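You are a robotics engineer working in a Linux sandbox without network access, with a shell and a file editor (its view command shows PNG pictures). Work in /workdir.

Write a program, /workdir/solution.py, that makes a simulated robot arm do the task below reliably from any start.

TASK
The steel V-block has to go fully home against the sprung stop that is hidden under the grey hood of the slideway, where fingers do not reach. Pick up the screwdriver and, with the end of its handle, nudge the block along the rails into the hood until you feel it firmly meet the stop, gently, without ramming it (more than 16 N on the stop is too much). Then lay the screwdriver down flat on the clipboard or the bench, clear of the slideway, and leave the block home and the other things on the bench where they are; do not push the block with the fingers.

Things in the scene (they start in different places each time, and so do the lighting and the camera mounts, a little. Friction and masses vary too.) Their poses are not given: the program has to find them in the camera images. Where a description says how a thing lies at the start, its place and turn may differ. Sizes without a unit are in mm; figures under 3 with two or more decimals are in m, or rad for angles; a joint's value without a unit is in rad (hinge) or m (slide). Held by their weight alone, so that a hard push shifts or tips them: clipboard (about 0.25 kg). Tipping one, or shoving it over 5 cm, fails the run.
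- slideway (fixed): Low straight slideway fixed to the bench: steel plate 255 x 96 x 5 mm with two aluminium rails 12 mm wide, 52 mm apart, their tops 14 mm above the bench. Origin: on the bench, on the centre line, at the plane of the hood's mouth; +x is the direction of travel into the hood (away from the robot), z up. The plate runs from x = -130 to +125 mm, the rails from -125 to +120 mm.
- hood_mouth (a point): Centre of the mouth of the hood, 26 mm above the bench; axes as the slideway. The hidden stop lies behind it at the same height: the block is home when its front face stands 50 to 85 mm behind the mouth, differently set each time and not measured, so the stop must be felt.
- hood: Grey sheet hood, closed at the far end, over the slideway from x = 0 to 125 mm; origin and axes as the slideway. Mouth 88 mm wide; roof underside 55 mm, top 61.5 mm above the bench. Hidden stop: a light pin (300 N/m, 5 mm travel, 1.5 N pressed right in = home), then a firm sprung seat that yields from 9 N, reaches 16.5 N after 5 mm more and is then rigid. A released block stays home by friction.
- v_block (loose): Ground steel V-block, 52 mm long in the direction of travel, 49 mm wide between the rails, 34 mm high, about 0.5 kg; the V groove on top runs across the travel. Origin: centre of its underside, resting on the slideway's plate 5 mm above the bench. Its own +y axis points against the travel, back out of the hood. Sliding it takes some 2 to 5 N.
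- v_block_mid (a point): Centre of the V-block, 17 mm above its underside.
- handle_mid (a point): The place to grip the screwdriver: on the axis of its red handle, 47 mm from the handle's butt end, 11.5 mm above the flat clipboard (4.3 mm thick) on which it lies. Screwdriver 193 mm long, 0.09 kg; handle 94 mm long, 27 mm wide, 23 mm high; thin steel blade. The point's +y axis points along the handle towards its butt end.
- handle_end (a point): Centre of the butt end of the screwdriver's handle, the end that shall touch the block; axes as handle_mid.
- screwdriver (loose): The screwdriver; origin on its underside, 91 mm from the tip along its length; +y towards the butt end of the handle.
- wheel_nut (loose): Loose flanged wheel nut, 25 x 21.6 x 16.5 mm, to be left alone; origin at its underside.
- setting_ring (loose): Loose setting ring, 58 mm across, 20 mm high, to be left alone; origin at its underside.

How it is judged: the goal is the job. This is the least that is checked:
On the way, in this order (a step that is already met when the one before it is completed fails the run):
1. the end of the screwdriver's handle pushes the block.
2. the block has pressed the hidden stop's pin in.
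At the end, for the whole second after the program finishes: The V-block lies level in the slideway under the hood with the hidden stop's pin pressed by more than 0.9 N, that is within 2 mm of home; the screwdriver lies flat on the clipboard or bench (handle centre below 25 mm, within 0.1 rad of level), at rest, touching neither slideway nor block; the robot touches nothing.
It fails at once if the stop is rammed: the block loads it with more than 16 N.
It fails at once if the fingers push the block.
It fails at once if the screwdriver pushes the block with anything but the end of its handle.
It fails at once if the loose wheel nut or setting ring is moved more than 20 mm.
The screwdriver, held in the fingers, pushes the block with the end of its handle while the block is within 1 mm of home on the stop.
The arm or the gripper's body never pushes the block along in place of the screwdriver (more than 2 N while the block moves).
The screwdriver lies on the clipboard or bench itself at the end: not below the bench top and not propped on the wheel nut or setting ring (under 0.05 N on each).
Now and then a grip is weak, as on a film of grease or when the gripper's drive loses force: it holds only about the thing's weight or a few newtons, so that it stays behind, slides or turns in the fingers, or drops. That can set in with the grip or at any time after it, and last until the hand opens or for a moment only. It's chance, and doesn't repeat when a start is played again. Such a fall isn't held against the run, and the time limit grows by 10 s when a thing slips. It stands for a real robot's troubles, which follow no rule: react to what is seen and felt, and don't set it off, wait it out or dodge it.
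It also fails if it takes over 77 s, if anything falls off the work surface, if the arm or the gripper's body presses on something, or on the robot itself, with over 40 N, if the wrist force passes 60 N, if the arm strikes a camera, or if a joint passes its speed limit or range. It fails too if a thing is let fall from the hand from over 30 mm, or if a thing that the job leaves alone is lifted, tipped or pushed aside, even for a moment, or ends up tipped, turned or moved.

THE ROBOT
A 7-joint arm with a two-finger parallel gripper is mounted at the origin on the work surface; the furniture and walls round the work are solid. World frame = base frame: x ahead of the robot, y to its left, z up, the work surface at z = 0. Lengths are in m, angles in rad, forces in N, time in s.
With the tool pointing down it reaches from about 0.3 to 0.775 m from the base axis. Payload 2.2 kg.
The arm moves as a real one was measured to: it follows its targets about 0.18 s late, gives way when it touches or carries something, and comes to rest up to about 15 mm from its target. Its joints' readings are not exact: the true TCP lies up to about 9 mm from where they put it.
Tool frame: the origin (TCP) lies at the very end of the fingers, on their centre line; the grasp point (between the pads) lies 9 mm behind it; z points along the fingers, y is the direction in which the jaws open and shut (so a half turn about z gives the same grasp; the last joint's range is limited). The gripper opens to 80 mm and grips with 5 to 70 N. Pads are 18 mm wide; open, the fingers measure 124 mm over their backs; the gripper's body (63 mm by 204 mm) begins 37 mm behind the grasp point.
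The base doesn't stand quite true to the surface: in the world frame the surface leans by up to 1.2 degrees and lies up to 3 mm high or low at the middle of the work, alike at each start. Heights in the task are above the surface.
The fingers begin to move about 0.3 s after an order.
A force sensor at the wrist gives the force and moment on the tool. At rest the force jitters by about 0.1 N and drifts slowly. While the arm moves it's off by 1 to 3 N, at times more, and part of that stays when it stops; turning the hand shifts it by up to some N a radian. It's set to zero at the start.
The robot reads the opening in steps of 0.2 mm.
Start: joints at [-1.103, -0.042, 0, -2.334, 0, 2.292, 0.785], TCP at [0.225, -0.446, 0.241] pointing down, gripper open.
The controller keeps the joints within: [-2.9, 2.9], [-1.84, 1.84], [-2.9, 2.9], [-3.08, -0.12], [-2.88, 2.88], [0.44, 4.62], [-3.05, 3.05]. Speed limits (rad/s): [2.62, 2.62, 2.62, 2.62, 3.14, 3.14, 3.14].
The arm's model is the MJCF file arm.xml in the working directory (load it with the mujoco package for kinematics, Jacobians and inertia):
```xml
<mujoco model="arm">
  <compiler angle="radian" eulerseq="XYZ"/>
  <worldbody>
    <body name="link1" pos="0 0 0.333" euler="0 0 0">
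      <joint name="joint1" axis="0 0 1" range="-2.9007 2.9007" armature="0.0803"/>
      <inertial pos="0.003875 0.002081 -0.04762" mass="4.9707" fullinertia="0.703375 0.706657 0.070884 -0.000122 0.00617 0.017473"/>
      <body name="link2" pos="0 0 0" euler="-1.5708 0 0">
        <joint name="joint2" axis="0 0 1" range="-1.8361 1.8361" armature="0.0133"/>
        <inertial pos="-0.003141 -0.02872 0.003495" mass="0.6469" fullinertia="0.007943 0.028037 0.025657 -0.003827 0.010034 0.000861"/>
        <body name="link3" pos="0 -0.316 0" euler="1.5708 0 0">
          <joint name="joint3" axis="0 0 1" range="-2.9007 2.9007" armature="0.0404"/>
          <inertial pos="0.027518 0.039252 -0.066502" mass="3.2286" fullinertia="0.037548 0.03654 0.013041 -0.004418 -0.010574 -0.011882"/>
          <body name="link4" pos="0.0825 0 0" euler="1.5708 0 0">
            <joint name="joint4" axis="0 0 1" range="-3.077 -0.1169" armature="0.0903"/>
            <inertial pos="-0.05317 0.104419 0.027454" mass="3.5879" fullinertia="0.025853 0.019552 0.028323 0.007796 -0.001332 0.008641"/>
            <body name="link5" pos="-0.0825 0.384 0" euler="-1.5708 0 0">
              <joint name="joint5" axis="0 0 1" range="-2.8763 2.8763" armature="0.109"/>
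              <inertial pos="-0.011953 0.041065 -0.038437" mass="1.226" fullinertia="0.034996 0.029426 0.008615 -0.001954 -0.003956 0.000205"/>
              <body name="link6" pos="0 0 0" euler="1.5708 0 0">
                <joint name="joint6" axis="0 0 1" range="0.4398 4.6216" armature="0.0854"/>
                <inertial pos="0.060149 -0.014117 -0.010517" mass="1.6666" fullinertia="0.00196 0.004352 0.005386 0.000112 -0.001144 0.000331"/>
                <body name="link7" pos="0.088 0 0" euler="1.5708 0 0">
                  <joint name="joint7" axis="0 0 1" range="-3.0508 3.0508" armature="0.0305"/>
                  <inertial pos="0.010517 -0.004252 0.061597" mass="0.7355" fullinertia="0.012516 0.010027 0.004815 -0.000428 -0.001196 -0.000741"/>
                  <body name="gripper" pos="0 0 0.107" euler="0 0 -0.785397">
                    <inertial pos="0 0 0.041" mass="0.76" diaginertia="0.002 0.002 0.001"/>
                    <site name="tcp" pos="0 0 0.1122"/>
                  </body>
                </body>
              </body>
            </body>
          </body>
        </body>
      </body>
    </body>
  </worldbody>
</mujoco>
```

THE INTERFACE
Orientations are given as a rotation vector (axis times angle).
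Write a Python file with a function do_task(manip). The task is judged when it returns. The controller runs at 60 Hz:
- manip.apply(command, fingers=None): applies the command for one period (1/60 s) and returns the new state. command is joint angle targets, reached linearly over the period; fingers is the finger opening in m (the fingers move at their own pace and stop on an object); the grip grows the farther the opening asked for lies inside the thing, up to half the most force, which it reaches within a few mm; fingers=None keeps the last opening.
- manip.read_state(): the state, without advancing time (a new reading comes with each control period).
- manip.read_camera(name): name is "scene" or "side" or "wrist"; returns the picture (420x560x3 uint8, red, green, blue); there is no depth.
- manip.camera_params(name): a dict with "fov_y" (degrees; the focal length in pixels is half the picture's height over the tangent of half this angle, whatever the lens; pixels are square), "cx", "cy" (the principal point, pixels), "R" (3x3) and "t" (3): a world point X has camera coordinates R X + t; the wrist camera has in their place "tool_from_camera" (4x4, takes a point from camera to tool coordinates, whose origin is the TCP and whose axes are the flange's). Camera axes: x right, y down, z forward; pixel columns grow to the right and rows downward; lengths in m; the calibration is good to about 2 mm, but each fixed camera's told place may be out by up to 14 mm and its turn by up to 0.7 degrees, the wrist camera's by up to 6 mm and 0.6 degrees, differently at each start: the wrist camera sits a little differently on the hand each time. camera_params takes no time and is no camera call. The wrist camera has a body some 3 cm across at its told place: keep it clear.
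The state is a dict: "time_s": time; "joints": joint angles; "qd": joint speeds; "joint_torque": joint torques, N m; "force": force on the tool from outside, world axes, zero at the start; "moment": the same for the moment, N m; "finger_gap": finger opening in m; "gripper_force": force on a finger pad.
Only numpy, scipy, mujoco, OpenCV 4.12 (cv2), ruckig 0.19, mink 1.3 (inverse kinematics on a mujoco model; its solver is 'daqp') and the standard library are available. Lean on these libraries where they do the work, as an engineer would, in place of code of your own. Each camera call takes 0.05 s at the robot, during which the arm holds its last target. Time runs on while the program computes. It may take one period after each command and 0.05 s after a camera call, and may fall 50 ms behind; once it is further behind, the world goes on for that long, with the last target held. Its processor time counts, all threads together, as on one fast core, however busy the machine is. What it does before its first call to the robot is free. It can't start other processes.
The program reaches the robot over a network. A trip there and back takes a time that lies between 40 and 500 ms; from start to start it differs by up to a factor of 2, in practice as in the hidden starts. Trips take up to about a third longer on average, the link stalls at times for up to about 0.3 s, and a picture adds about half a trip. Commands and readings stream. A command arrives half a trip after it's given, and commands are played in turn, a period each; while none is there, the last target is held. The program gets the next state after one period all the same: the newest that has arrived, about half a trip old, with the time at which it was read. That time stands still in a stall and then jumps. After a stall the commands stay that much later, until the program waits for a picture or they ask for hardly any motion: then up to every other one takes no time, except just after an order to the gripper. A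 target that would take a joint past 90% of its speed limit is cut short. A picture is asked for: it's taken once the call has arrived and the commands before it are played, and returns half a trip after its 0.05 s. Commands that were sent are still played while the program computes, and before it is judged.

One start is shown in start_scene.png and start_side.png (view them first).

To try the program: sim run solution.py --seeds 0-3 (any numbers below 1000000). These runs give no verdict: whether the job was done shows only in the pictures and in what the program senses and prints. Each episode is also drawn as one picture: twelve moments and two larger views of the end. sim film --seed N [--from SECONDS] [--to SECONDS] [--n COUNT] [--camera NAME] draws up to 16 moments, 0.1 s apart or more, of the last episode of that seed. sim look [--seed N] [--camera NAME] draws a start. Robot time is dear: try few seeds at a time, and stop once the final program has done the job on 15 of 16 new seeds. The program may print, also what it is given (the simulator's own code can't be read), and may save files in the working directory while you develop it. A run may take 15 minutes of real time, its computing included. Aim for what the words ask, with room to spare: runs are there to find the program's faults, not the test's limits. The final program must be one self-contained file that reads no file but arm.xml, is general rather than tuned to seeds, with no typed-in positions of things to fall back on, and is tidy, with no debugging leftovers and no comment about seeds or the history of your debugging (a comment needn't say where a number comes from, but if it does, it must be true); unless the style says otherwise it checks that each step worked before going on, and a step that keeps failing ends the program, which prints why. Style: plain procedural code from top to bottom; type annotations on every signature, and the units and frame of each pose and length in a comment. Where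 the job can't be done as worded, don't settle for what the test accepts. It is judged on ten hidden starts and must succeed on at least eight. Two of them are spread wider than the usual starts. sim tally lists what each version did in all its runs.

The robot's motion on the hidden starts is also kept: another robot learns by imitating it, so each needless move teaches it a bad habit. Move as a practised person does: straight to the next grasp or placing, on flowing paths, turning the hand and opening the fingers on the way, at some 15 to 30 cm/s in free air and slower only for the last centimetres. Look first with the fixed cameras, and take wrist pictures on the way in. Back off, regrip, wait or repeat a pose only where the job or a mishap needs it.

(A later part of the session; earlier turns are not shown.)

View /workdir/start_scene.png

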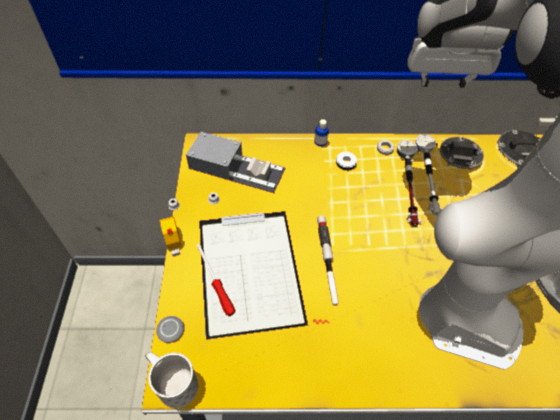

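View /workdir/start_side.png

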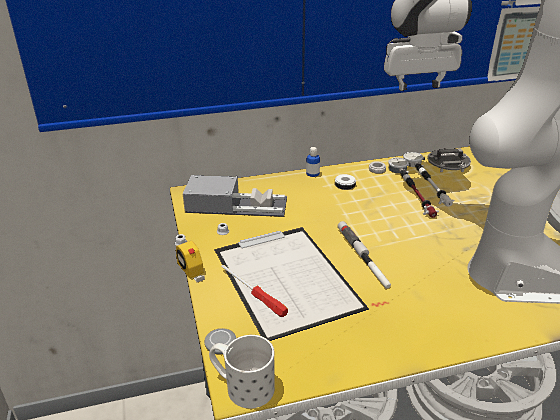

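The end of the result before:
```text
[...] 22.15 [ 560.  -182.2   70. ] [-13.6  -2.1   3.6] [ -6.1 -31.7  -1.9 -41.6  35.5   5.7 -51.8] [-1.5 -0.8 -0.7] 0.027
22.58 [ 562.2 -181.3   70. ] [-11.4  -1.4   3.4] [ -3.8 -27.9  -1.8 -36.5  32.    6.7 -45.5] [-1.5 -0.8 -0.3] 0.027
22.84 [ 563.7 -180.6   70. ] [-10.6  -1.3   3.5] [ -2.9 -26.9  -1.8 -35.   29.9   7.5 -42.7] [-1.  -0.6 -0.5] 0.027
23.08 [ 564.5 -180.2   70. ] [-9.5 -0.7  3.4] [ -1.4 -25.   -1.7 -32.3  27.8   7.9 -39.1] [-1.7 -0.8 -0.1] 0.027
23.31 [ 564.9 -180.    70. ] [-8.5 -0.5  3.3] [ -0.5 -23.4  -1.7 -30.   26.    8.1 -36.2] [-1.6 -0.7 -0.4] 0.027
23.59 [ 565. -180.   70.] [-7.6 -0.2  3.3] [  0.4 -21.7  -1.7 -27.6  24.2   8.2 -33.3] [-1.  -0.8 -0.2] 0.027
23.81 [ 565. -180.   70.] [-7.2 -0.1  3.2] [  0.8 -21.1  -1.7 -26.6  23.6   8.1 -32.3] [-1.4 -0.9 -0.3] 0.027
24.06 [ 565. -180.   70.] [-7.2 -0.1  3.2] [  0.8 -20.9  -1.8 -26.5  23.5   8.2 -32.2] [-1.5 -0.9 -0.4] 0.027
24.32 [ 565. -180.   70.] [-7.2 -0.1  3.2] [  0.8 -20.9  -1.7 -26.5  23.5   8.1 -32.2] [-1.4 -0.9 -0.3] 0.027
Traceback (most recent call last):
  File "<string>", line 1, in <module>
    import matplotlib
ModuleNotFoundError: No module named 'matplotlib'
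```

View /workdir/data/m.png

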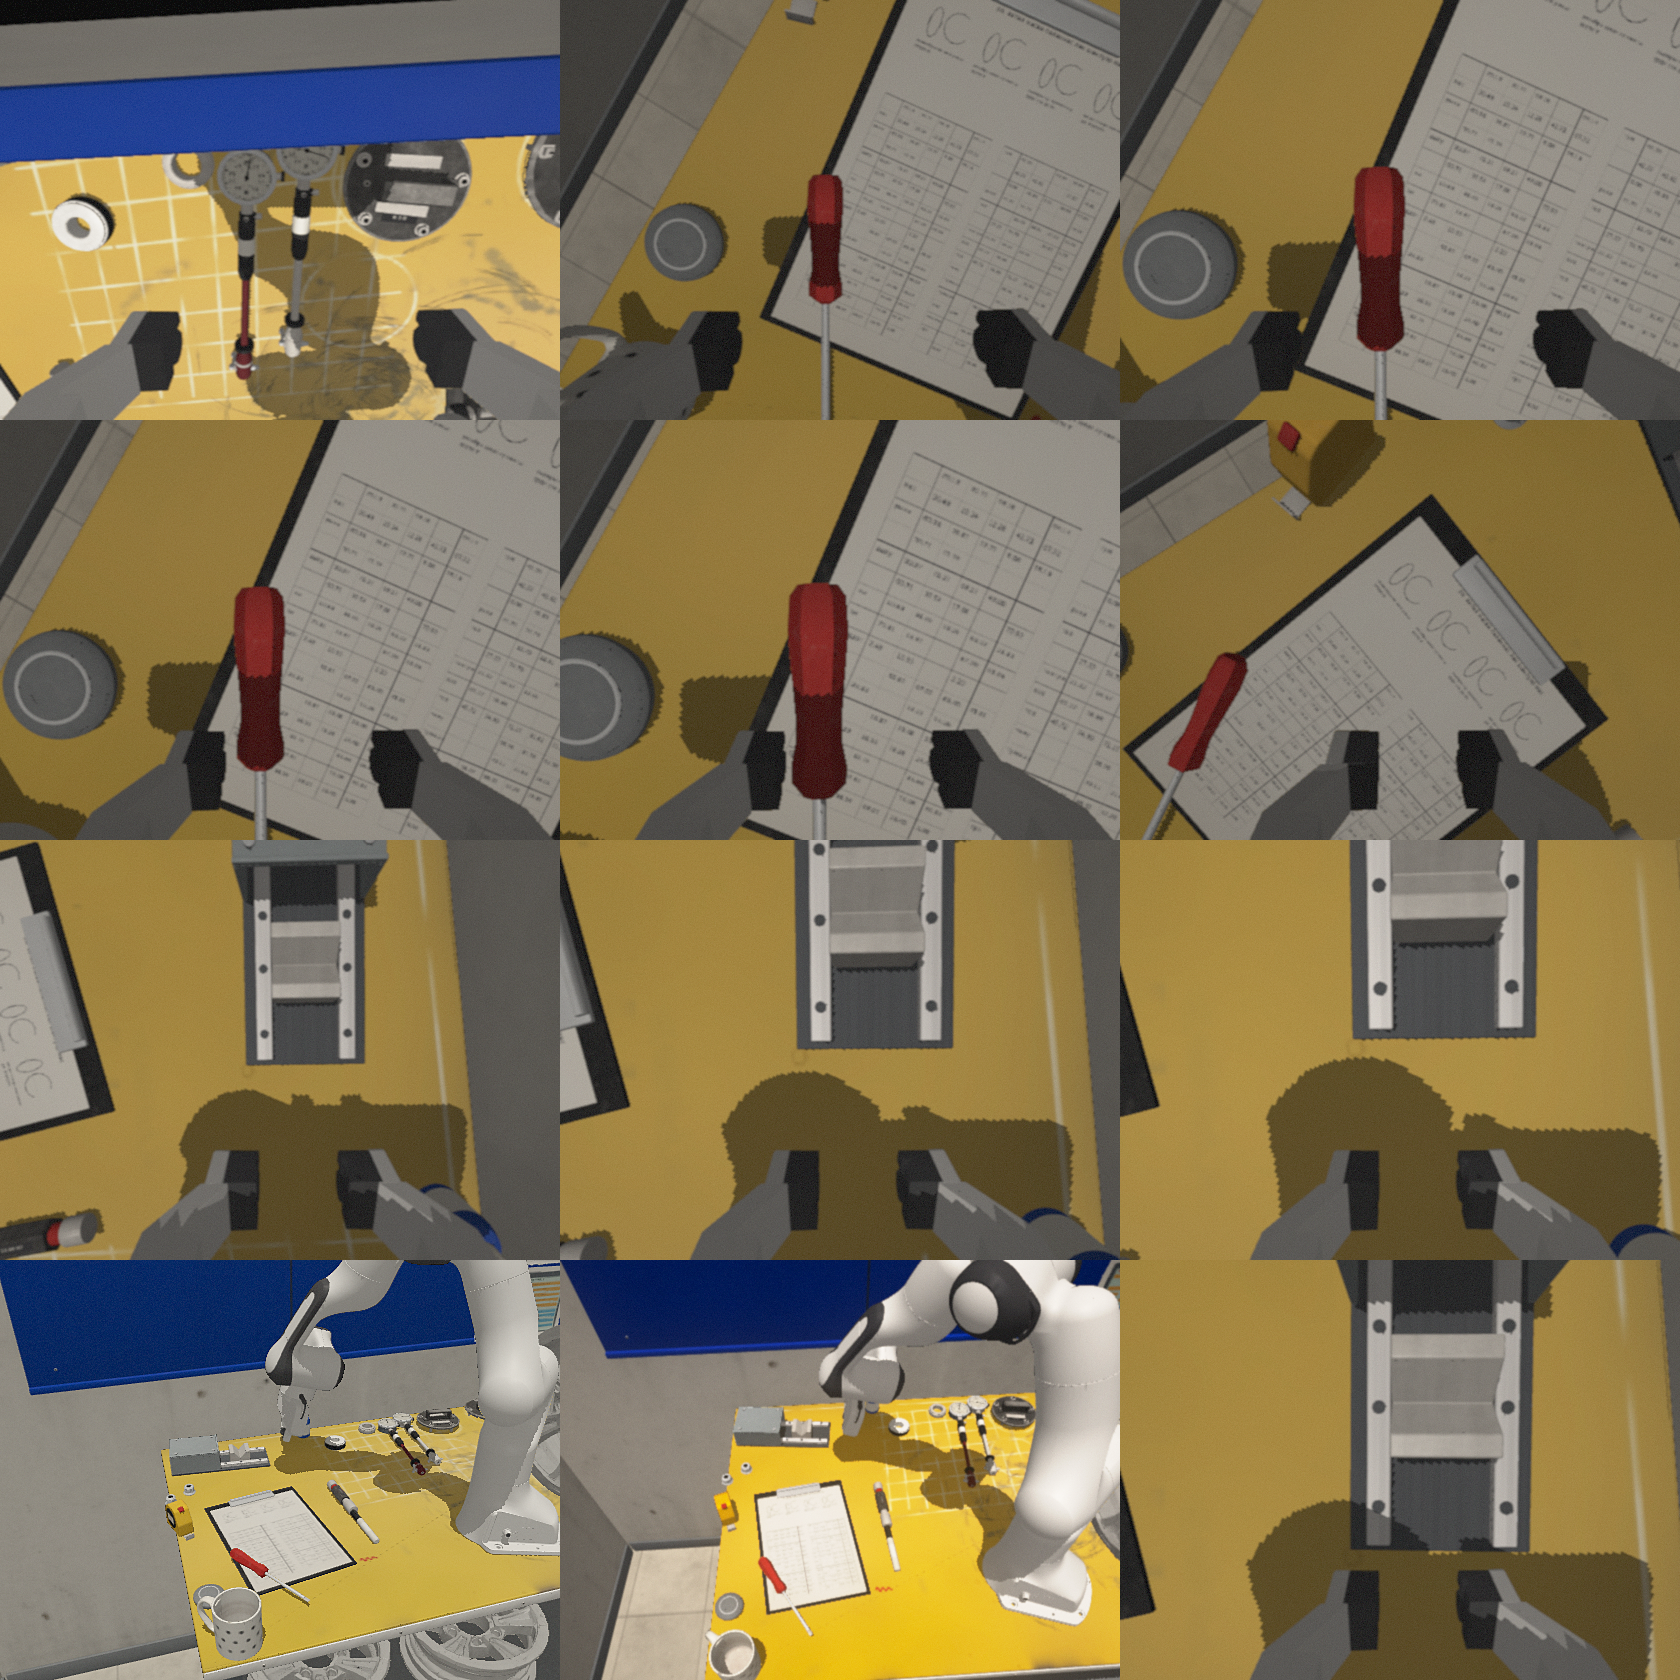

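```bash
cd /workdir; cat > dev/a2.py <<'E'
import pickle,numpy as np,cv2,mujoco
from scipy.signal import savgol_filter as sg
log,pics=pickle.load(open('data/p1.pkl','rb'))
m=mujoco.MjModel.from_xml_path('arm.xml');d=mujoco.MjData(m)
np.set_printoptions(precision=2,suppress=True,linewidth=200)
t=np.array([s['time_s'] for _,_,s in log]);qc=np.array([q for _,q,_ in log]);q=np.array([s['joints'] for *_,s in log]);qd=np.array([s['qd'] for *_,s in log]);tau=np.array([s['joint_torque'] for *_,s in log])
# local clock
brk=[0]+[i for i in range(1,len(t)) if np.allclose(qc[i],qc[i-1],atol=1e-7)==False and np.allclose(qc[i-1],qc[max(i-20,0)],atol=1e-7) and i>20]+[len(t)]
tl=np.zeros(len(t))
for a,b in zip(brk,brk[1:]):
    k=np.arange(b-a)/60; tl[a:b]=k+np.percentile(t[a:b]-k,90); print(a,np.percentile(t[a:b]-k,[0,10,50,90,100])-tl[a])
tu,iu=np.unique(t,return_index=True)
T=np.arange(0.7,24,1/60)
I=lambda tt,x,T:np.stack([np.interp(T,tt,x[:,j]) for j in range(7)],1)
Q,QD,TAU=I(tu,q[iu],T),I(tu,qd[iu],T),I(tu,tau[iu],T);QDD=sg(QD,9,2,1,1/60,axis=0);QD=sg(QD,7,2,axis=0)
Js=[];ID=[]
for a,b,c in zip(Q,QD,QDD):
    d.qpos[:]=a;d.qvel[:]=b;d.qacc[:]=c;mujoco.mj_inverse(m,d);ID.append(d.qfrc_inverse.copy())
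    J=np.zeros((6,7));mujoco.mj_jacSite(m,d,J[:3],J[3:],0);Js.append(J)
Js=np.array(Js);ID=np.array(ID)
ID0=[]
for a in Q:
    d.qpos[:]=a;d.qvel[:]=0;d.qacc[:]=0;mujoco.mj_inverse(m,d);ID0.append(d.qfrc_inverse.copy())
ID0=np.array(ID0)
print((TAU-ID)[::60])
for dl in [0.06,.08,.1,.12,.14,.16]:
    E=I(tl+dl,qc,T)-Q
    out=[]
    for j in range(7):
        k=abs(QD[:,j])>0.008
        A=np.c_[QD[k,j],np.sign(QD[k,j]),QDD[k,j],np.ones(k.sum())]
        x=np.linalg.lstsq(A,E[k,j],rcond=None)[0];out.append([*x*[1,1e3,1,1e3],np.std(A@x-E[k,j])*1e3])
    print(dl);print(np.array(out).T)
E
python dev/a2.py
```

```bash
cd /workdir; python - <<'E'
import pickle,numpy as np,cv2
log,pics=pickle.load(open('data/p1.pkl','rb'))
a=cv2.resize(pics[6][1][140:420,130:440],None,fx=3,fy=3,interpolation=cv2.INTER_CUBIC)
b=cv2.resize(pics[8][1][0:280,180:430],None,fx=3,fy=3,interpolation=cv2.INTER_CUBIC)
cv2.imwrite('data/m.png',(np.hstack([a,b])[...,::-1]*1.4).clip(0,255))
E
```

View /workdir/data/m.png

```text
0 [-0.05 -0.02 -0.01  0.    0.  ]
240 [-0.24 -0.22 -0.21  0.    0.  ]
408 [-0.07 -0.03 -0.01  0.    0.  ]
492 [-0.03 -0.02 -0.01  0.    0.  ]
612 [-0.03 -0.02 -0.01  0.    0.  ]
756 [-0.03 -0.03 -0.01  0.    0.  ]
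864 [-0.73 -0.7  -0.02  0.    0.  ]
[[ 0.22 -0.08  0.21 -0.49 -0.02 -0.19  0.12]
 [ 0.51 -1.7   0.43 -1.36  0.05  0.36  0.56]
 [ 0.88  0.68  0.54  1.2  -0.89  0.49  0.53]
 [ 1.42  0.77 -0.06  1.35 -1.   -0.28  0.53]
 [ 1.47  0.76 -0.    1.37 -1.02 -0.28  0.53]
 [-0.07  0.76 -0.    1.49 -1.01  0.65  0.53]
 [ 0.06  0.53  0.13  1.4  -1.02  0.55  0.53]
 [ 0.07  0.52  0.14  1.4  -1.02  0.56  0.53]
 [-0.04  0.82  0.02  1.45 -0.95  0.63  0.51]
 [ 0.07  0.69  0.17  1.41 -1.03  0.59  0.54]
 [ 0.2  -1.37  0.28 -1.26  0.8   0.62 -0.62]
 [ 0.2  -1.2   0.88 -1.19  1.01  0.49 -0.53]
 [ 0.09 -1.55  0.31 -0.09  0.83  0.36 -0.63]
 [-0.41  0.81  0.76  1.02  1.13 -0.54 -0.53]
 [ 0.    0.74  1.05  1.02  1.11 -0.53 -0.53]
 [-0.4   0.88  0.52 -0.64  1.13  0.35 -0.52]
 [-0.33  0.24  0.59 -0.37  1.12  0.35 -0.54]
 [ 1.07  0.53  1.14  1.02  1.13  0.28 -0.53]
 [ 1.06  0.55  1.14  1.02  1.13  0.3  -0.52]
 [ 1.08  0.77  1.14  1.04  1.02  0.25 -0.42]
 [ 1.09  1.    1.16  1.02  0.41  0.11  0.16]
 [ 1.1   1.01  1.17  1.05 -0.76 -0.07  0.54]
 [ 1.13  1.02  1.19  1.05 -0.87 -0.26  0.53]
 [ 1.15  1.05  1.2   1.05 -0.88 -0.34  0.53]]
0.06
[[  0.26   0.26  -0.32   0.28   0.21   0.25   0.26]
 [  4.32  24.4    5.66  27.36  22.13   9.79  26.85]
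 [  0.02   0.04   0.04   0.04   0.02   0.02   0.02]
 [  2.8  -11.33  -2.79  -4.61  -1.96  -3.37  -1.65]
 [  9.24  24.62   9.56   9.47  26.91  18.73  29.83]]
0.08
[[  0.24   0.24  -0.32   0.26   0.2    0.23   0.24]
 [  3.96  23.99   5.66  27.05  21.26   9.59  25.48]
 [  0.02   0.03   0.04   0.03   0.01   0.02   0.02]
 [  2.66 -11.35  -2.79  -4.69  -2.28  -3.42  -1.22]
 [  8.42  23.95   9.56   8.71  25.98  18.18  28.12]]
0.1
[[  0.22   0.23  -0.32   0.25   0.18   0.22   0.23]
 [  3.65  23.57   5.66  26.75  20.61   9.4   24.38]
 [  0.02   0.03   0.04   0.03   0.01   0.02   0.01]
 [  2.55 -11.33  -2.79  -4.76  -2.5   -3.45  -0.89]
 [  7.75  23.36   9.56   8.1   25.24  17.71  26.82]]
0.12
[[  0.2    0.21  -0.32   0.23   0.16   0.2    0.21]
 [  3.39  23.16   5.66  26.45  20.2    9.22  23.58]
 [  0.01   0.02   0.04   0.02   0.01   0.01   0.01]
 [  2.47 -11.27  -2.79  -4.8   -2.6   -3.46  -0.67]
 [  7.25  22.87   9.56   7.65  24.64  17.3   25.85]]
0.14
[[  0.18   0.2   -0.32   0.21   0.15   0.19   0.19]
 [  3.17  22.76   5.66  26.16  20.     9.04  23.04]
 [  0.01   0.02   0.04   0.02   0.01   0.01   0.01]
 [  2.41 -11.17  -2.79  -4.83  -2.61  -3.45  -0.55]
 [  6.88  22.45   9.56   7.34  24.15  16.95  25.18]]
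0.16
[[  0.16   0.18  -0.32   0.2    0.13   0.17   0.17]
 [  2.98  22.35   5.66  25.87  19.99   8.86  22.73]
 [  0.01   0.02   0.04   0.01   0.     0.01   0.  ]
 [  2.38 -11.03  -2.79  -4.84  -2.53  -3.43  -0.53]
 [  6.63  22.1    9.56   7.15  23.75  16.65  24.74]]
```

```text
[ WARN:0@1.276] global loadsave.cpp:1063 imwrite_ Unsupported depth image for selected encoder is fallbacked to CV_8U.
```

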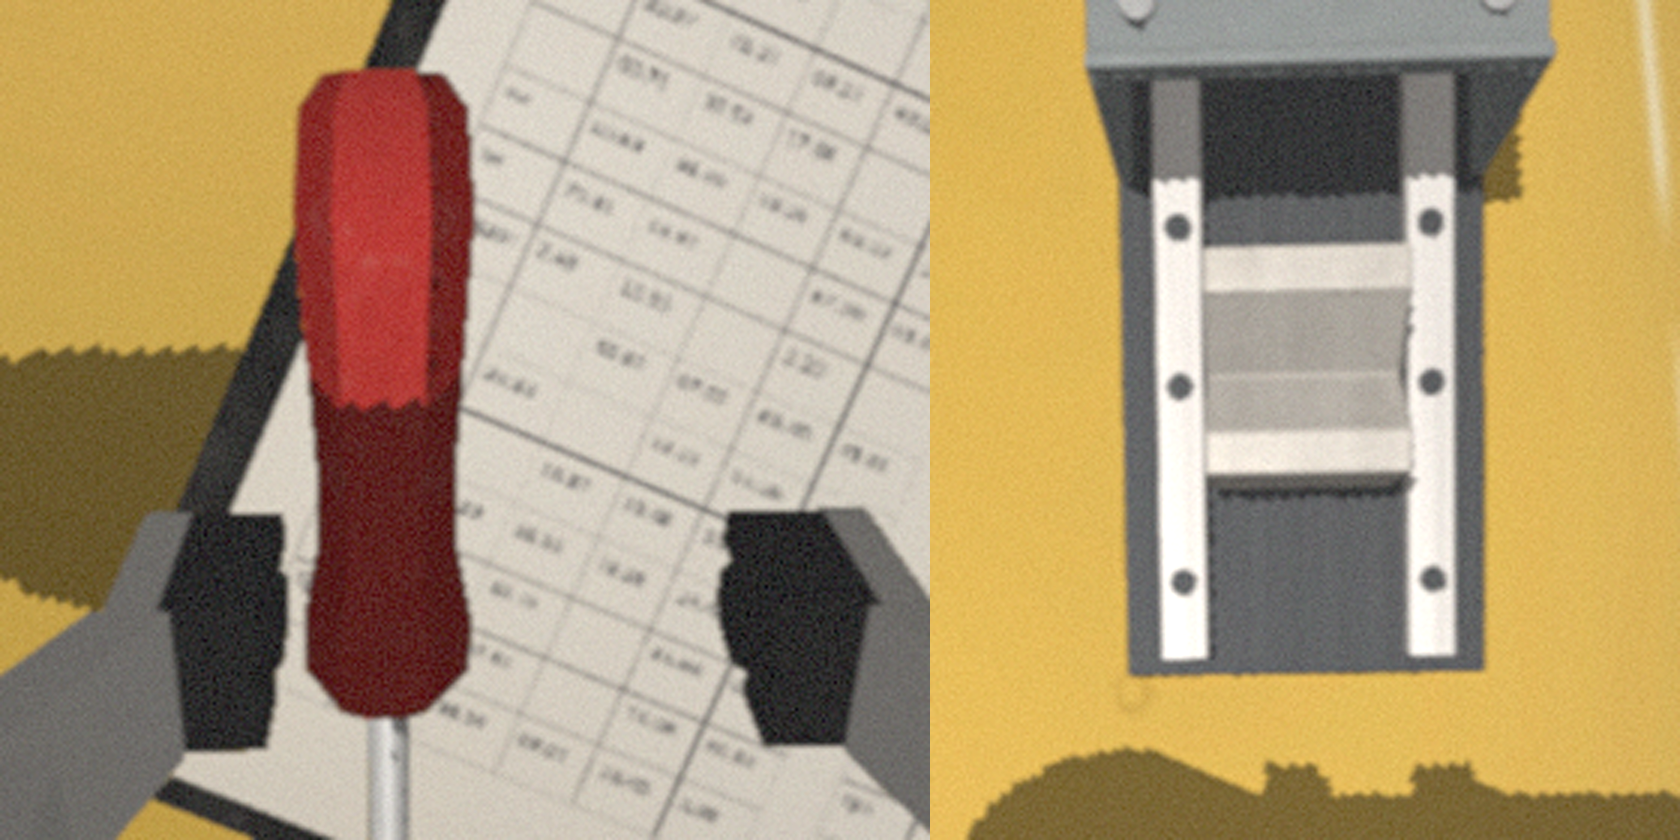

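```bash
cd /workdir; python - <<'E'
s=open('dev/a2.py').read()
s=s.replace(s[s.index('brk='):s.index('tl=np.zeros')],"brk=[0]+list(np.cumsum([int(T*60)+48 for T in [3.2,1,.2,.6,1.2,1.6,1,.6,5]]))\n")
s=s[:s.index('print((TAU')]+'''
keep=~((T>21.9)&(T<22.6))
for dl in [0.06,.08,.1,.12,.14,.16,.2]:
    E=I(tl+dl,qc,T)-Q
    A=[]
    for j in range(7): a=np.zeros_like(E);a[:,j]=E[:,j];A.append(a)
    for j in range(7): a=np.zeros_like(E);a[:,j]=-QD[:,j];A.append(a)
    for X in (E,-QD):
      for sl in (slice(0,3),slice(3,6)): A.append(np.einsum('nki,nkj,nj->ni',Js[:,sl],Js[:,sl],X))
    A=np.stack(A,-1)[keep].reshape(-1,18);y=(TAU-ID0)[keep].ravel()
    x=np.linalg.lstsq(A,y,rcond=None)[0];print(dl,x,(A@x-y).reshape(-1,7).std(0))
F=TAU-ID
for j in range(7):
    k=abs(QD[:,j])>0.02
    A=np.c_[np.sign(QD[k,j]),QD[k,j],np.ones(k.sum())];print(j,np.linalg.lstsq(A,F[k,j],rcond=None)[0])
'''
open('dev/a2.py','w').write(s)
E
python dev/a2.py
```

```text
0 [-0.05 -0.02 -0.01  0.    0.  ]
240 [-0.03 -0.02 -0.01  0.    0.  ]
348 [-0.03 -0.02 -0.01  0.    0.  ]
408 [-0.07 -0.03 -0.01  0.    0.  ]
492 [-0.03 -0.02 -0.01  0.    0.  ]
612 [-0.03 -0.02 -0.01  0.    0.  ]
756 [-0.03 -0.03 -0.01  0.    0.  ]
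864 [-0.03 -0.03 -0.01  0.    0.  ]
948 [-0.23 -0.03 -0.01  0.    0.  ]
0.06 [  9.87  26.34  57.8   16.98  23.84  20.71   7.11   3.54   5.65  16.56   4.77   4.42   3.98   1.71 136.57   3.48  22.29   0.65] [0.52 0.41 0.32 0.6  0.38 0.21 0.29]
0.08 [ 13.27  29.48  58.61  18.43  26.19  23.49   8.56   4.24   6.31  16.83   5.27   4.65   4.33   1.95 156.47   2.91  24.04   0.5 ] [0.5  0.36 0.3  0.55 0.31 0.2  0.25]
0.1 [ 17.43  32.85  59.65  19.49  28.27  26.45  10.07   4.98   6.93  16.98   5.63   4.73   4.61   2.14 180.93   2.17  25.96   0.33] [0.47 0.31 0.28 0.49 0.25 0.19 0.22]
0.12 [ 22.06  36.34  60.93  19.88  29.89  29.41  11.47   5.67   7.47  16.92   5.8    4.62   4.74   2.25 210.25   1.31  27.79   0.17] [0.44 0.26 0.27 0.42 0.18 0.19 0.18]
0.14 [ 26.68  39.84  62.42  19.43  30.96  32.12  12.58   6.17   7.87  16.45   5.75   4.33   4.68   2.23 244.07   0.47  29.2    0.04] [0.42 0.22 0.26 0.34 0.14 0.19 0.15]
0.16 [ 30.47  43.17  64.05  18.18  31.46  34.21  13.21   6.35   8.12  15.36   5.51   3.86   4.35   2.08 279.28  -0.16  29.43  -0.03] [0.4  0.18 0.26 0.28 0.13 0.2  0.13]
0.2 [ 32.83  48.42  66.55  15.27  31.28  35.01  12.81   5.5    7.92  10.88   4.73   2.54   2.93   1.51 327.76   0.44  23.26   0.09] [0.44 0.24 0.29 0.22 0.19 0.23 0.16]
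0 [ 0.61 -0.3   0.45]
1 [ 1.3  -0.39 -0.37]
2 [ 0.43 -6.84  0.35]
3 [ 1.21  0.1  -0.05]
4 [ 1.05 -0.21  0.06]
5 [0.45 0.06 0.03]
6 [0.53 0.03 0.  ]
```

```bash
cd /workdir; python - <<'E'
s=open('dev/a2.py').read()
s=s[:s.index('keep=')]+'''
keep=~((T>21.9)&(T<22.6))
Jf=[]
for a in Q:
    d.qpos[:]=a;mujoco.mj_forward(m,d);J=np.zeros((6,7));mujoco.mj_jacBody(m,d,J[:3],J[3:],m.body('gripper').id);Jf.append(J)
Jf=np.array(Jf)
for nm,JJ in (('tcp',Js),('flange',Jf)):
  for dl in [.12,.14,.16,.18,.2]:
    E=I(tl+dl,qc,T)-Q
    A=[]
    for X in (E,-QD,0*E+1):
      for j in range(7): a=np.zeros_like(E);a[:,j]=X[:,j];A.append(a)
    for X in (E,-QD):
      for sl in (slice(0,3),slice(3,6)): A.append(np.einsum('nki,nkj,nj->ni',JJ[:,sl],JJ[:,sl],X))
    A=np.stack(A,-1)[keep].reshape(-1,25);y=(TAU-ID0)[keep].ravel()
    x=np.linalg.lstsq(A,y,rcond=None)[0];print(nm,dl,x,(A@x-y).reshape(-1,7).std(0))
'''
open('dev/a3.py','w').write(s)
E
python dev/a3.py | tail -20
```

```text
0 [-0.05 -0.02 -0.01  0.    0.  ]
240 [-0.03 -0.02 -0.01  0.    0.  ]
348 [-0.03 -0.02 -0.01  0.    0.  ]
408 [-0.07 -0.03 -0.01  0.    0.  ]
492 [-0.03 -0.02 -0.01  0.    0.  ]
612 [-0.03 -0.02 -0.01  0.    0.  ]
756 [-0.03 -0.03 -0.01  0.    0.  ]
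864 [-0.03 -0.03 -0.01  0.    0.  ]
948 [-0.23 -0.03 -0.01  0.    0.  ]
tcp 0.12 [ 27.91  35.35  54.99  21.76  30.05  31.82  11.72   6.9    7.16  12.44   6.2    4.87   4.93   2.13   0.48   0.04   0.5   -0.03  -0.05  -0.08   0.04 201.71  -1.04  27.77   0.37] [0.39 0.28 0.24 0.41 0.19 0.18 0.2 ]
tcp 0.14 [ 32.83  38.99  57.1   22.35  31.11  35.49  12.76   7.4    7.62  13.1    6.46   4.55   4.99   2.11   0.47   0.03   0.48  -0.08  -0.05  -0.11   0.04 237.42  -1.52  29.29   0.33] [0.36 0.24 0.23 0.34 0.16 0.18 0.18]
tcp 0.16 [ 36.76  42.52  59.31  22.14  31.61  38.58  13.32   7.52   7.93  13.1    6.48   4.04   4.77   1.97   0.47   0.02   0.47  -0.14  -0.05  -0.14   0.04 274.94  -1.67  29.61   0.35] [0.35 0.21 0.23 0.26 0.15 0.19 0.16]
tcp 0.18 [ 38.9   45.67  61.25  21.42  31.65  40.46  13.32   7.19   8.03  12.14   6.29   3.39   4.21   1.72   0.46   0.01   0.46  -0.18  -0.05  -0.17   0.04 307.39  -1.23  27.78   0.45] [0.36 0.21 0.24 0.21 0.18 0.2  0.17]
tcp 0.2 [ 39.04  48.04  62.41  20.81  31.42  40.67  12.77   6.47   7.84  10.17   5.97   2.64   3.35   1.41   0.44   0.01   0.44  -0.21  -0.05  -0.19   0.04 326.32   0.03  23.27   0.62] [0.39 0.25 0.27 0.2  0.21 0.21 0.18]
flange 0.12 [ 18.42  28.54  67.75  24.85  29.77  26.63  11.11   5.26   6.24  22.3    6.93   4.76   4.08   2.06   0.49  -0.01   0.48   0.08  -0.03   0.02   0.04 235.69   0.92  32.39   0.77] [0.38 0.27 0.25 0.43 0.21 0.15 0.21]
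flange 0.14 [ 20.6   30.56  71.85  25.75  30.96  29.68  12.     5.46   6.55  23.79   7.24   4.43   4.17   2.04   0.49  -0.04   0.47   0.04  -0.03   0.     0.04 282.51   1.    34.8    0.8 ] [0.35 0.22 0.25 0.35 0.17 0.13 0.19]
flange 0.16 [ 21.76  32.35  76.24  25.78  31.6   32.13  12.39   5.4    6.75  24.45   7.28   3.92   4.01   1.9    0.48  -0.05   0.46   0.01  -0.03  -0.01   0.04 332.44   1.47  35.73   0.88] [0.34 0.19 0.25 0.28 0.16 0.11 0.18]
flange 0.18 [ 21.7   33.93  80.22  25.12  31.79  33.49  12.23   5.08   6.83  23.81   7.07   3.27   3.56   1.66   0.47  -0.06   0.44  -0.02  -0.02  -0.03   0.04 376.92   2.54  33.98   1.02] [0.35 0.2  0.26 0.24 0.18 0.1  0.19]
flange 0.2 [ 20.72  35.28  82.79  24.25  31.7   33.41  11.56   4.58   6.76  21.72   6.66   2.52   2.85   1.37   0.46  -0.06   0.43  -0.04  -0.02  -0.04   0.04 405.33   4.29  28.84   1.19] [0.37 0.24 0.28 0.24 0.2  0.09 0.2 ]
```

```bash
cd /workdir; mkdir -p data/look; time (for s in $(seq 100 159); do for c in scene side; do f=$(sim look --seed $s --camera $c | awk '{print $2}'); cp $f data/look/${c}_$s.png; done; done); ls data/look | wc -l
cat > dev/g1.py <<'E'
import pickle,numpy as np,cv2,mujoco
log,pics=pickle.load(open('data/p1.pkl','rb'))
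m=mujoco.MjModel.from_xml_path('arm.xml');d=mujoco.MjData(m)
def cam(p):
    d.qpos[:]=p[2]['joints'];mujoco.mj_kinematics(m,d);T=np.eye(4);T[:3,:3]=d.site_xmat[0].reshape(3,3);T[:3,3]=d.site_xpos[0]
    return T@p[3]['tool_from_camera']
def rect(p,z,c,yaw,w,h,res):
    W=np.linalg.inv(cam(p));f=210/np.tan(np.radians(p[3]['fov_y'])/2)
    a,b=np.meshgrid(np.arange(-w,w,res),np.arange(-h,h,res),indexing='xy')
    P=np.stack([c[0]+a*np.cos(yaw)+b*np.sin(yaw),c[1]+a*np.sin(yaw)-b*np.cos(yaw),0*a+z],-1)@W[:3,:3].T+W[:3,3]
    o=cv2.remap(p[1],(f*P[...,0]/P[...,2]+p[3]['cx']).astype('f4'),(f*P[...,1]/P[...,2]+p[3]['cy']).astype('f4'),cv2.INTER_CUBIC)
    return o
o=[rect(pics[i],0.016,(0.468,0.245),-0.5,.08,.03,.0002) for i in (3,4,6)]
o2=[rect(pics[i],0.014,(0.62,-0.16),0.42,.1,.06,.00025) for i in (8,13)]
o=np.vstack(o);o2=np.vstack(o2)[:900]
cv2.imwrite('data/m.png',cv2.convertScaleAbs(np.hstack([o,o2])[...,::-1],alpha=1.4))
E
python dev/g1.py
```

View /workdir/data/m.png

```text
120

real	5m35.886s
user	0m4.676s
sys	0m1.422s
```

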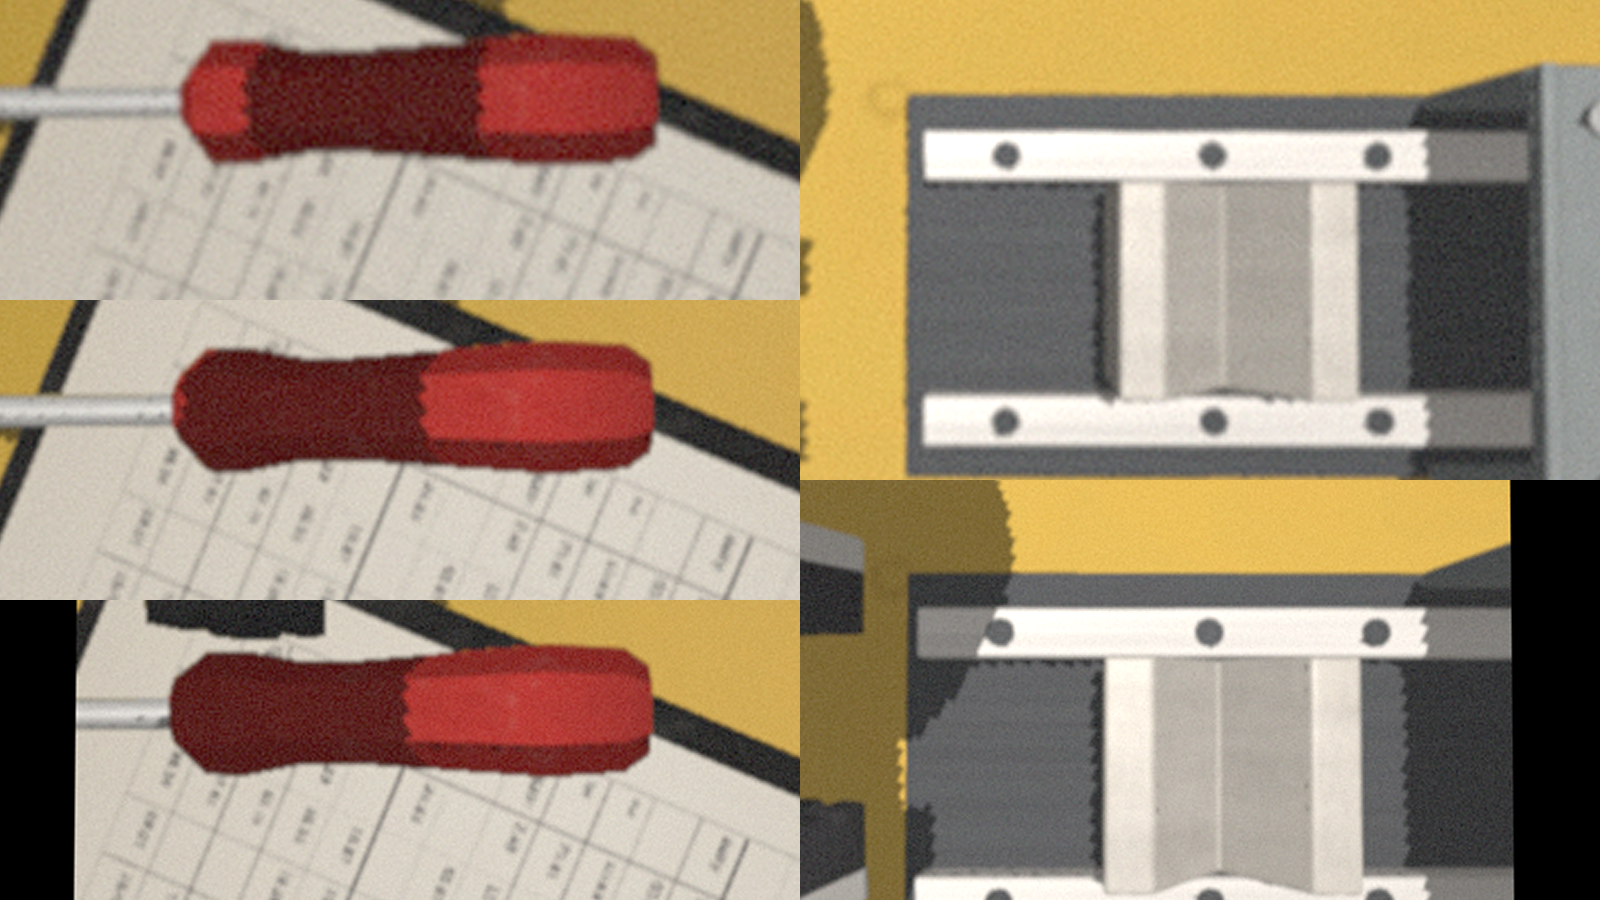

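```bash
cd /workdir; cat > dev/probe2.py <<'E'
import pickle, glob
def do_task(m):
    s=m.read_state(); pics=[]
    def pic(c):
        im=m.read_camera(c); pics.append((c,im,m.read_state(),m.camera_params(c)))
    pic('scene');pic('side');pic('wrist')
    for i in range(70): m.apply(s['joints'],0.025)
    pic('wrist')
    print([p[2]['time_s'] for p in pics], pics[-1][3]['tool_from_camera'][:3,3], pics[-1][3]['fov_y'],pics[-1][3]['cx'],pics[-1][3]['cy'])
    pickle.dump(pics,open('/workdir/data/s_%08d.pkl'%int(pics[0][3]['cx']*1e5),'wb'))
E
sim run dev/probe2.py --seeds 100-111 | grep -v -e peaks -e drawn -e printed
python - <<'E'
import pickle,glob,numpy as np,cv2
ims=[];
for f in sorted(glob.glob('data/s_*.pkl')):
    p=pickle.load(open(f,'rb'))
    for k in (2,3):
        im=cv2.resize(p[k][1][260:420,80:480],None,fx=1,fy=1)
        W=np.linalg.inv(p[k][3]['tool_from_camera']);F=210/np.tan(np.radians(p[k][3]['fov_y'])/2)
        for s in (-1,1):
            for X in ([.009,s*p[k][2]['finger_gap']/2,0],[-.009,s*p[k][2]['finger_gap']/2,-.018]):
                c=W[:3,:3]@X+W[:3,3];cv2.circle(im,(int(F*c[0]/c[2]+p[k][3]['cx']-80),int(F*c[1]/c[2]+p[k][3]['cy']-260)),2,(255,0,0),-1)
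        ims.append(im)
cv2.imwrite('data/m.png',np.vstack([np.hstack(ims[i:i+4]) for i in range(0,len(ims),4)])[...,::-1])
E
```

View /workdir/data/m.png

```text
seed 100: ran (3.07 s)
    [0.1167, 0.2667, 0.425, 1.7333] [ 0.07063462 -0.00571485 -0.09185844] 66.71411440653968 275.9794092450162 208.50939230519447
seed 101: ran (3.23 s)
    [0.1583, 0.3333, 0.5333, 1.8833] [ 0.0706443  -0.00571708 -0.09185559] 66.71411440653968 275.9794092450162 208.50939230519447
seed 102: ran (3.24 s)
    [0.15, 0.3333, 0.525, 1.8833] [ 0.07064111 -0.00571762 -0.09185916] 66.71411440653968 275.9794092450162 208.50939230519447
seed 103: ran (3.35 s)
    [0.1583, 0.4, 0.6, 1.975] [ 0.07063803 -0.00571516 -0.09185643] 66.71411440653968 275.9794092450162 208.50939230519447
seed 104: ran (3.27 s)
    [0.1417, 0.3583, 0.55, 1.925] [ 0.07063872 -0.00571701 -0.09185974] 66.71411440653968 275.9794092450162 208.50939230519447
seed 105: ran (3.22 s)
    [0.125, 0.3583, 0.525, 1.875] [ 0.07064445 -0.00571681 -0.09185491] 66.71411440653968 275.9794092450162 208.50939230519447
seed 106: ran (3.28 s)
    [0.1833, 0.35, 0.5583, 1.9333] [ 0.07063583 -0.00571225 -0.09185216] 66.71411440653968 275.9794092450162 208.50939230519447
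seed 107: ran (3.23 s)
    [0.15, 0.3417, 0.5417, 1.8917] [ 0.07064095 -0.00571467 -0.09185317] 66.71411440653968 275.9794092450162 208.50939230519447
seed 108: ran (3.33 s)
    [0.1667, 0.375, 0.5833, 1.9583] [ 0.07063455 -0.00571392 -0.09185658] 66.71411440653968 275.9794092450162 208.50939230519447
seed 109: ran (3.43 s)
    [0.2417, 0.4667, 0.7, 2.0833] [ 0.07063306 -0.00571579 -0.09186167] 66.71411440653968 275.9794092450162 208.50939230519447
seed 110: ran (3.29 s)
    [0.15, 0.35, 0.5667, 1.9333] [ 0.07063698 -0.00571495 -0.09185681] 66.71411440653968 275.9794092450162 208.50939230519447
seed 111: ran (3.43 s)
    [0.2083, 0.45, 0.6667, 2.075] [ 0.07064205 -0.00571641 -0.09185591] 66.71411440653968 275.9794092450162 208.50939230519447
12 run
```

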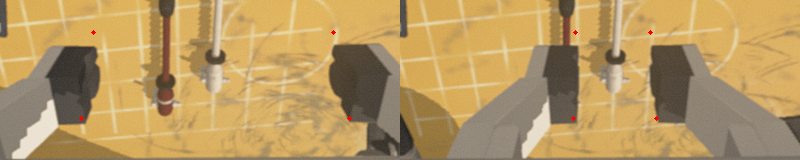

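```bash
cd /workdir; for s in $(seq 100 129); do f=$(sim look --seed $s --camera wrist | awk '{print $2}'); cp $f data/look/wrist_$s.png; done
python - <<'E'
import pickle,glob,numpy as np,cv2
p=pickle.load(open(glob.glob('data/s_*.pkl')[0],'rb'));print(p[0][3],p[1][3])
ims=[]
for s in range(100,130):
    im=cv2.imread(f'data/look/wrist_{s}.png')
    ims.append(cv2.resize(np.hstack([im[280:410,110:210],im[280:410,385:485]]),None,fx=1.6,fy=1.6))
cv2.imwrite('data/m.png',np.vstack([np.hstack(ims[i:i+5]) for i in range(0,len(ims),5)]))
E
```

View /workdir/data/m.png

```text
{'fov_y': 50.3282540818228, 'cx': 274.41510176997764, 'cy': 206.3444437410402, 'R': array([[-0.89298594, -0.44998256, -0.00958167],
       [-0.33730261,  0.68316537, -0.64769748],
       [ 0.29799844, -0.57515282, -0.76183736]]), 't': array([0.40275966, 0.22849902, 1.00352263])} {'fov_y': 41.75359476842986, 'cx': 281.5866040913897, 'cy': 205.54644912927853, 'R': array([[-0.96494815, -0.26240566,  0.00428223],
       [-0.13528206,  0.48336017, -0.86490561],
       [ 0.22488627, -0.83516837, -0.50191628]]), 't': array([0.4743877 , 0.14910963, 1.19226229])}
```

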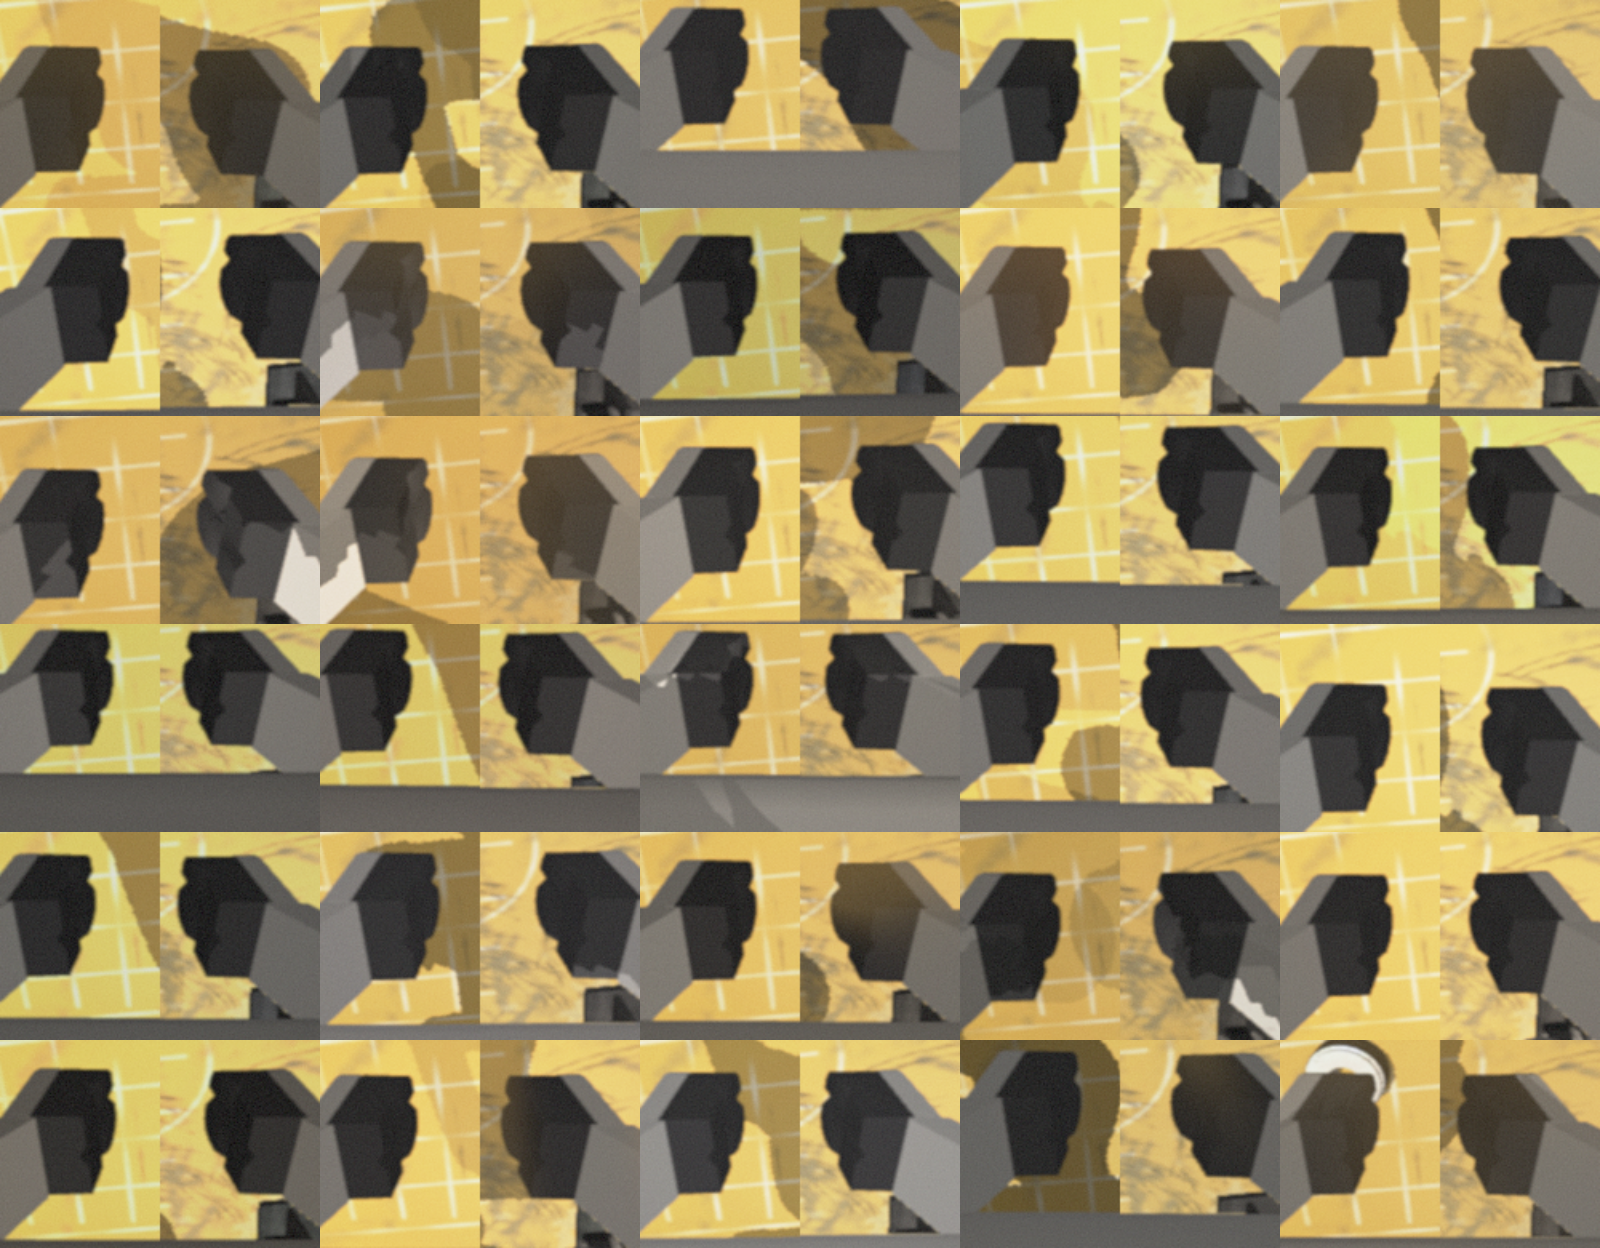

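```bash
cd /workdir; python - <<'E'
import pickle,numpy as np,cv2
log,pics=pickle.load(open('data/p1.pkl','rb'))
o=[]
for k in (0,1):
    im=cv2.resize(pics[k][1][60:420,30:430],None,fx=2.4,fy=2.4,interpolation=cv2.INTER_CUBIC)
    for u in range(50,430,50): cv2.line(im,(int((u-29.5)*2.4),0),(int((u-29.5)*2.4),900),(0,255,0));cv2.putText(im,str(u),(int((u-30)*2.4),12),0,.45,(0,255,0))
    for v in range(100,420,50): cv2.line(im,(0,int((v-59.5)*2.4)),(960,int((v-59.5)*2.4)),(0,255,0));cv2.putText(im,str(v),(0,int((v-60)*2.4)),0,.45,(0,255,0))
    o.append(im)
cv2.imwrite('data/m.png',np.hstack(o)[...,::-1])
E
```

View /workdir/data/m.png

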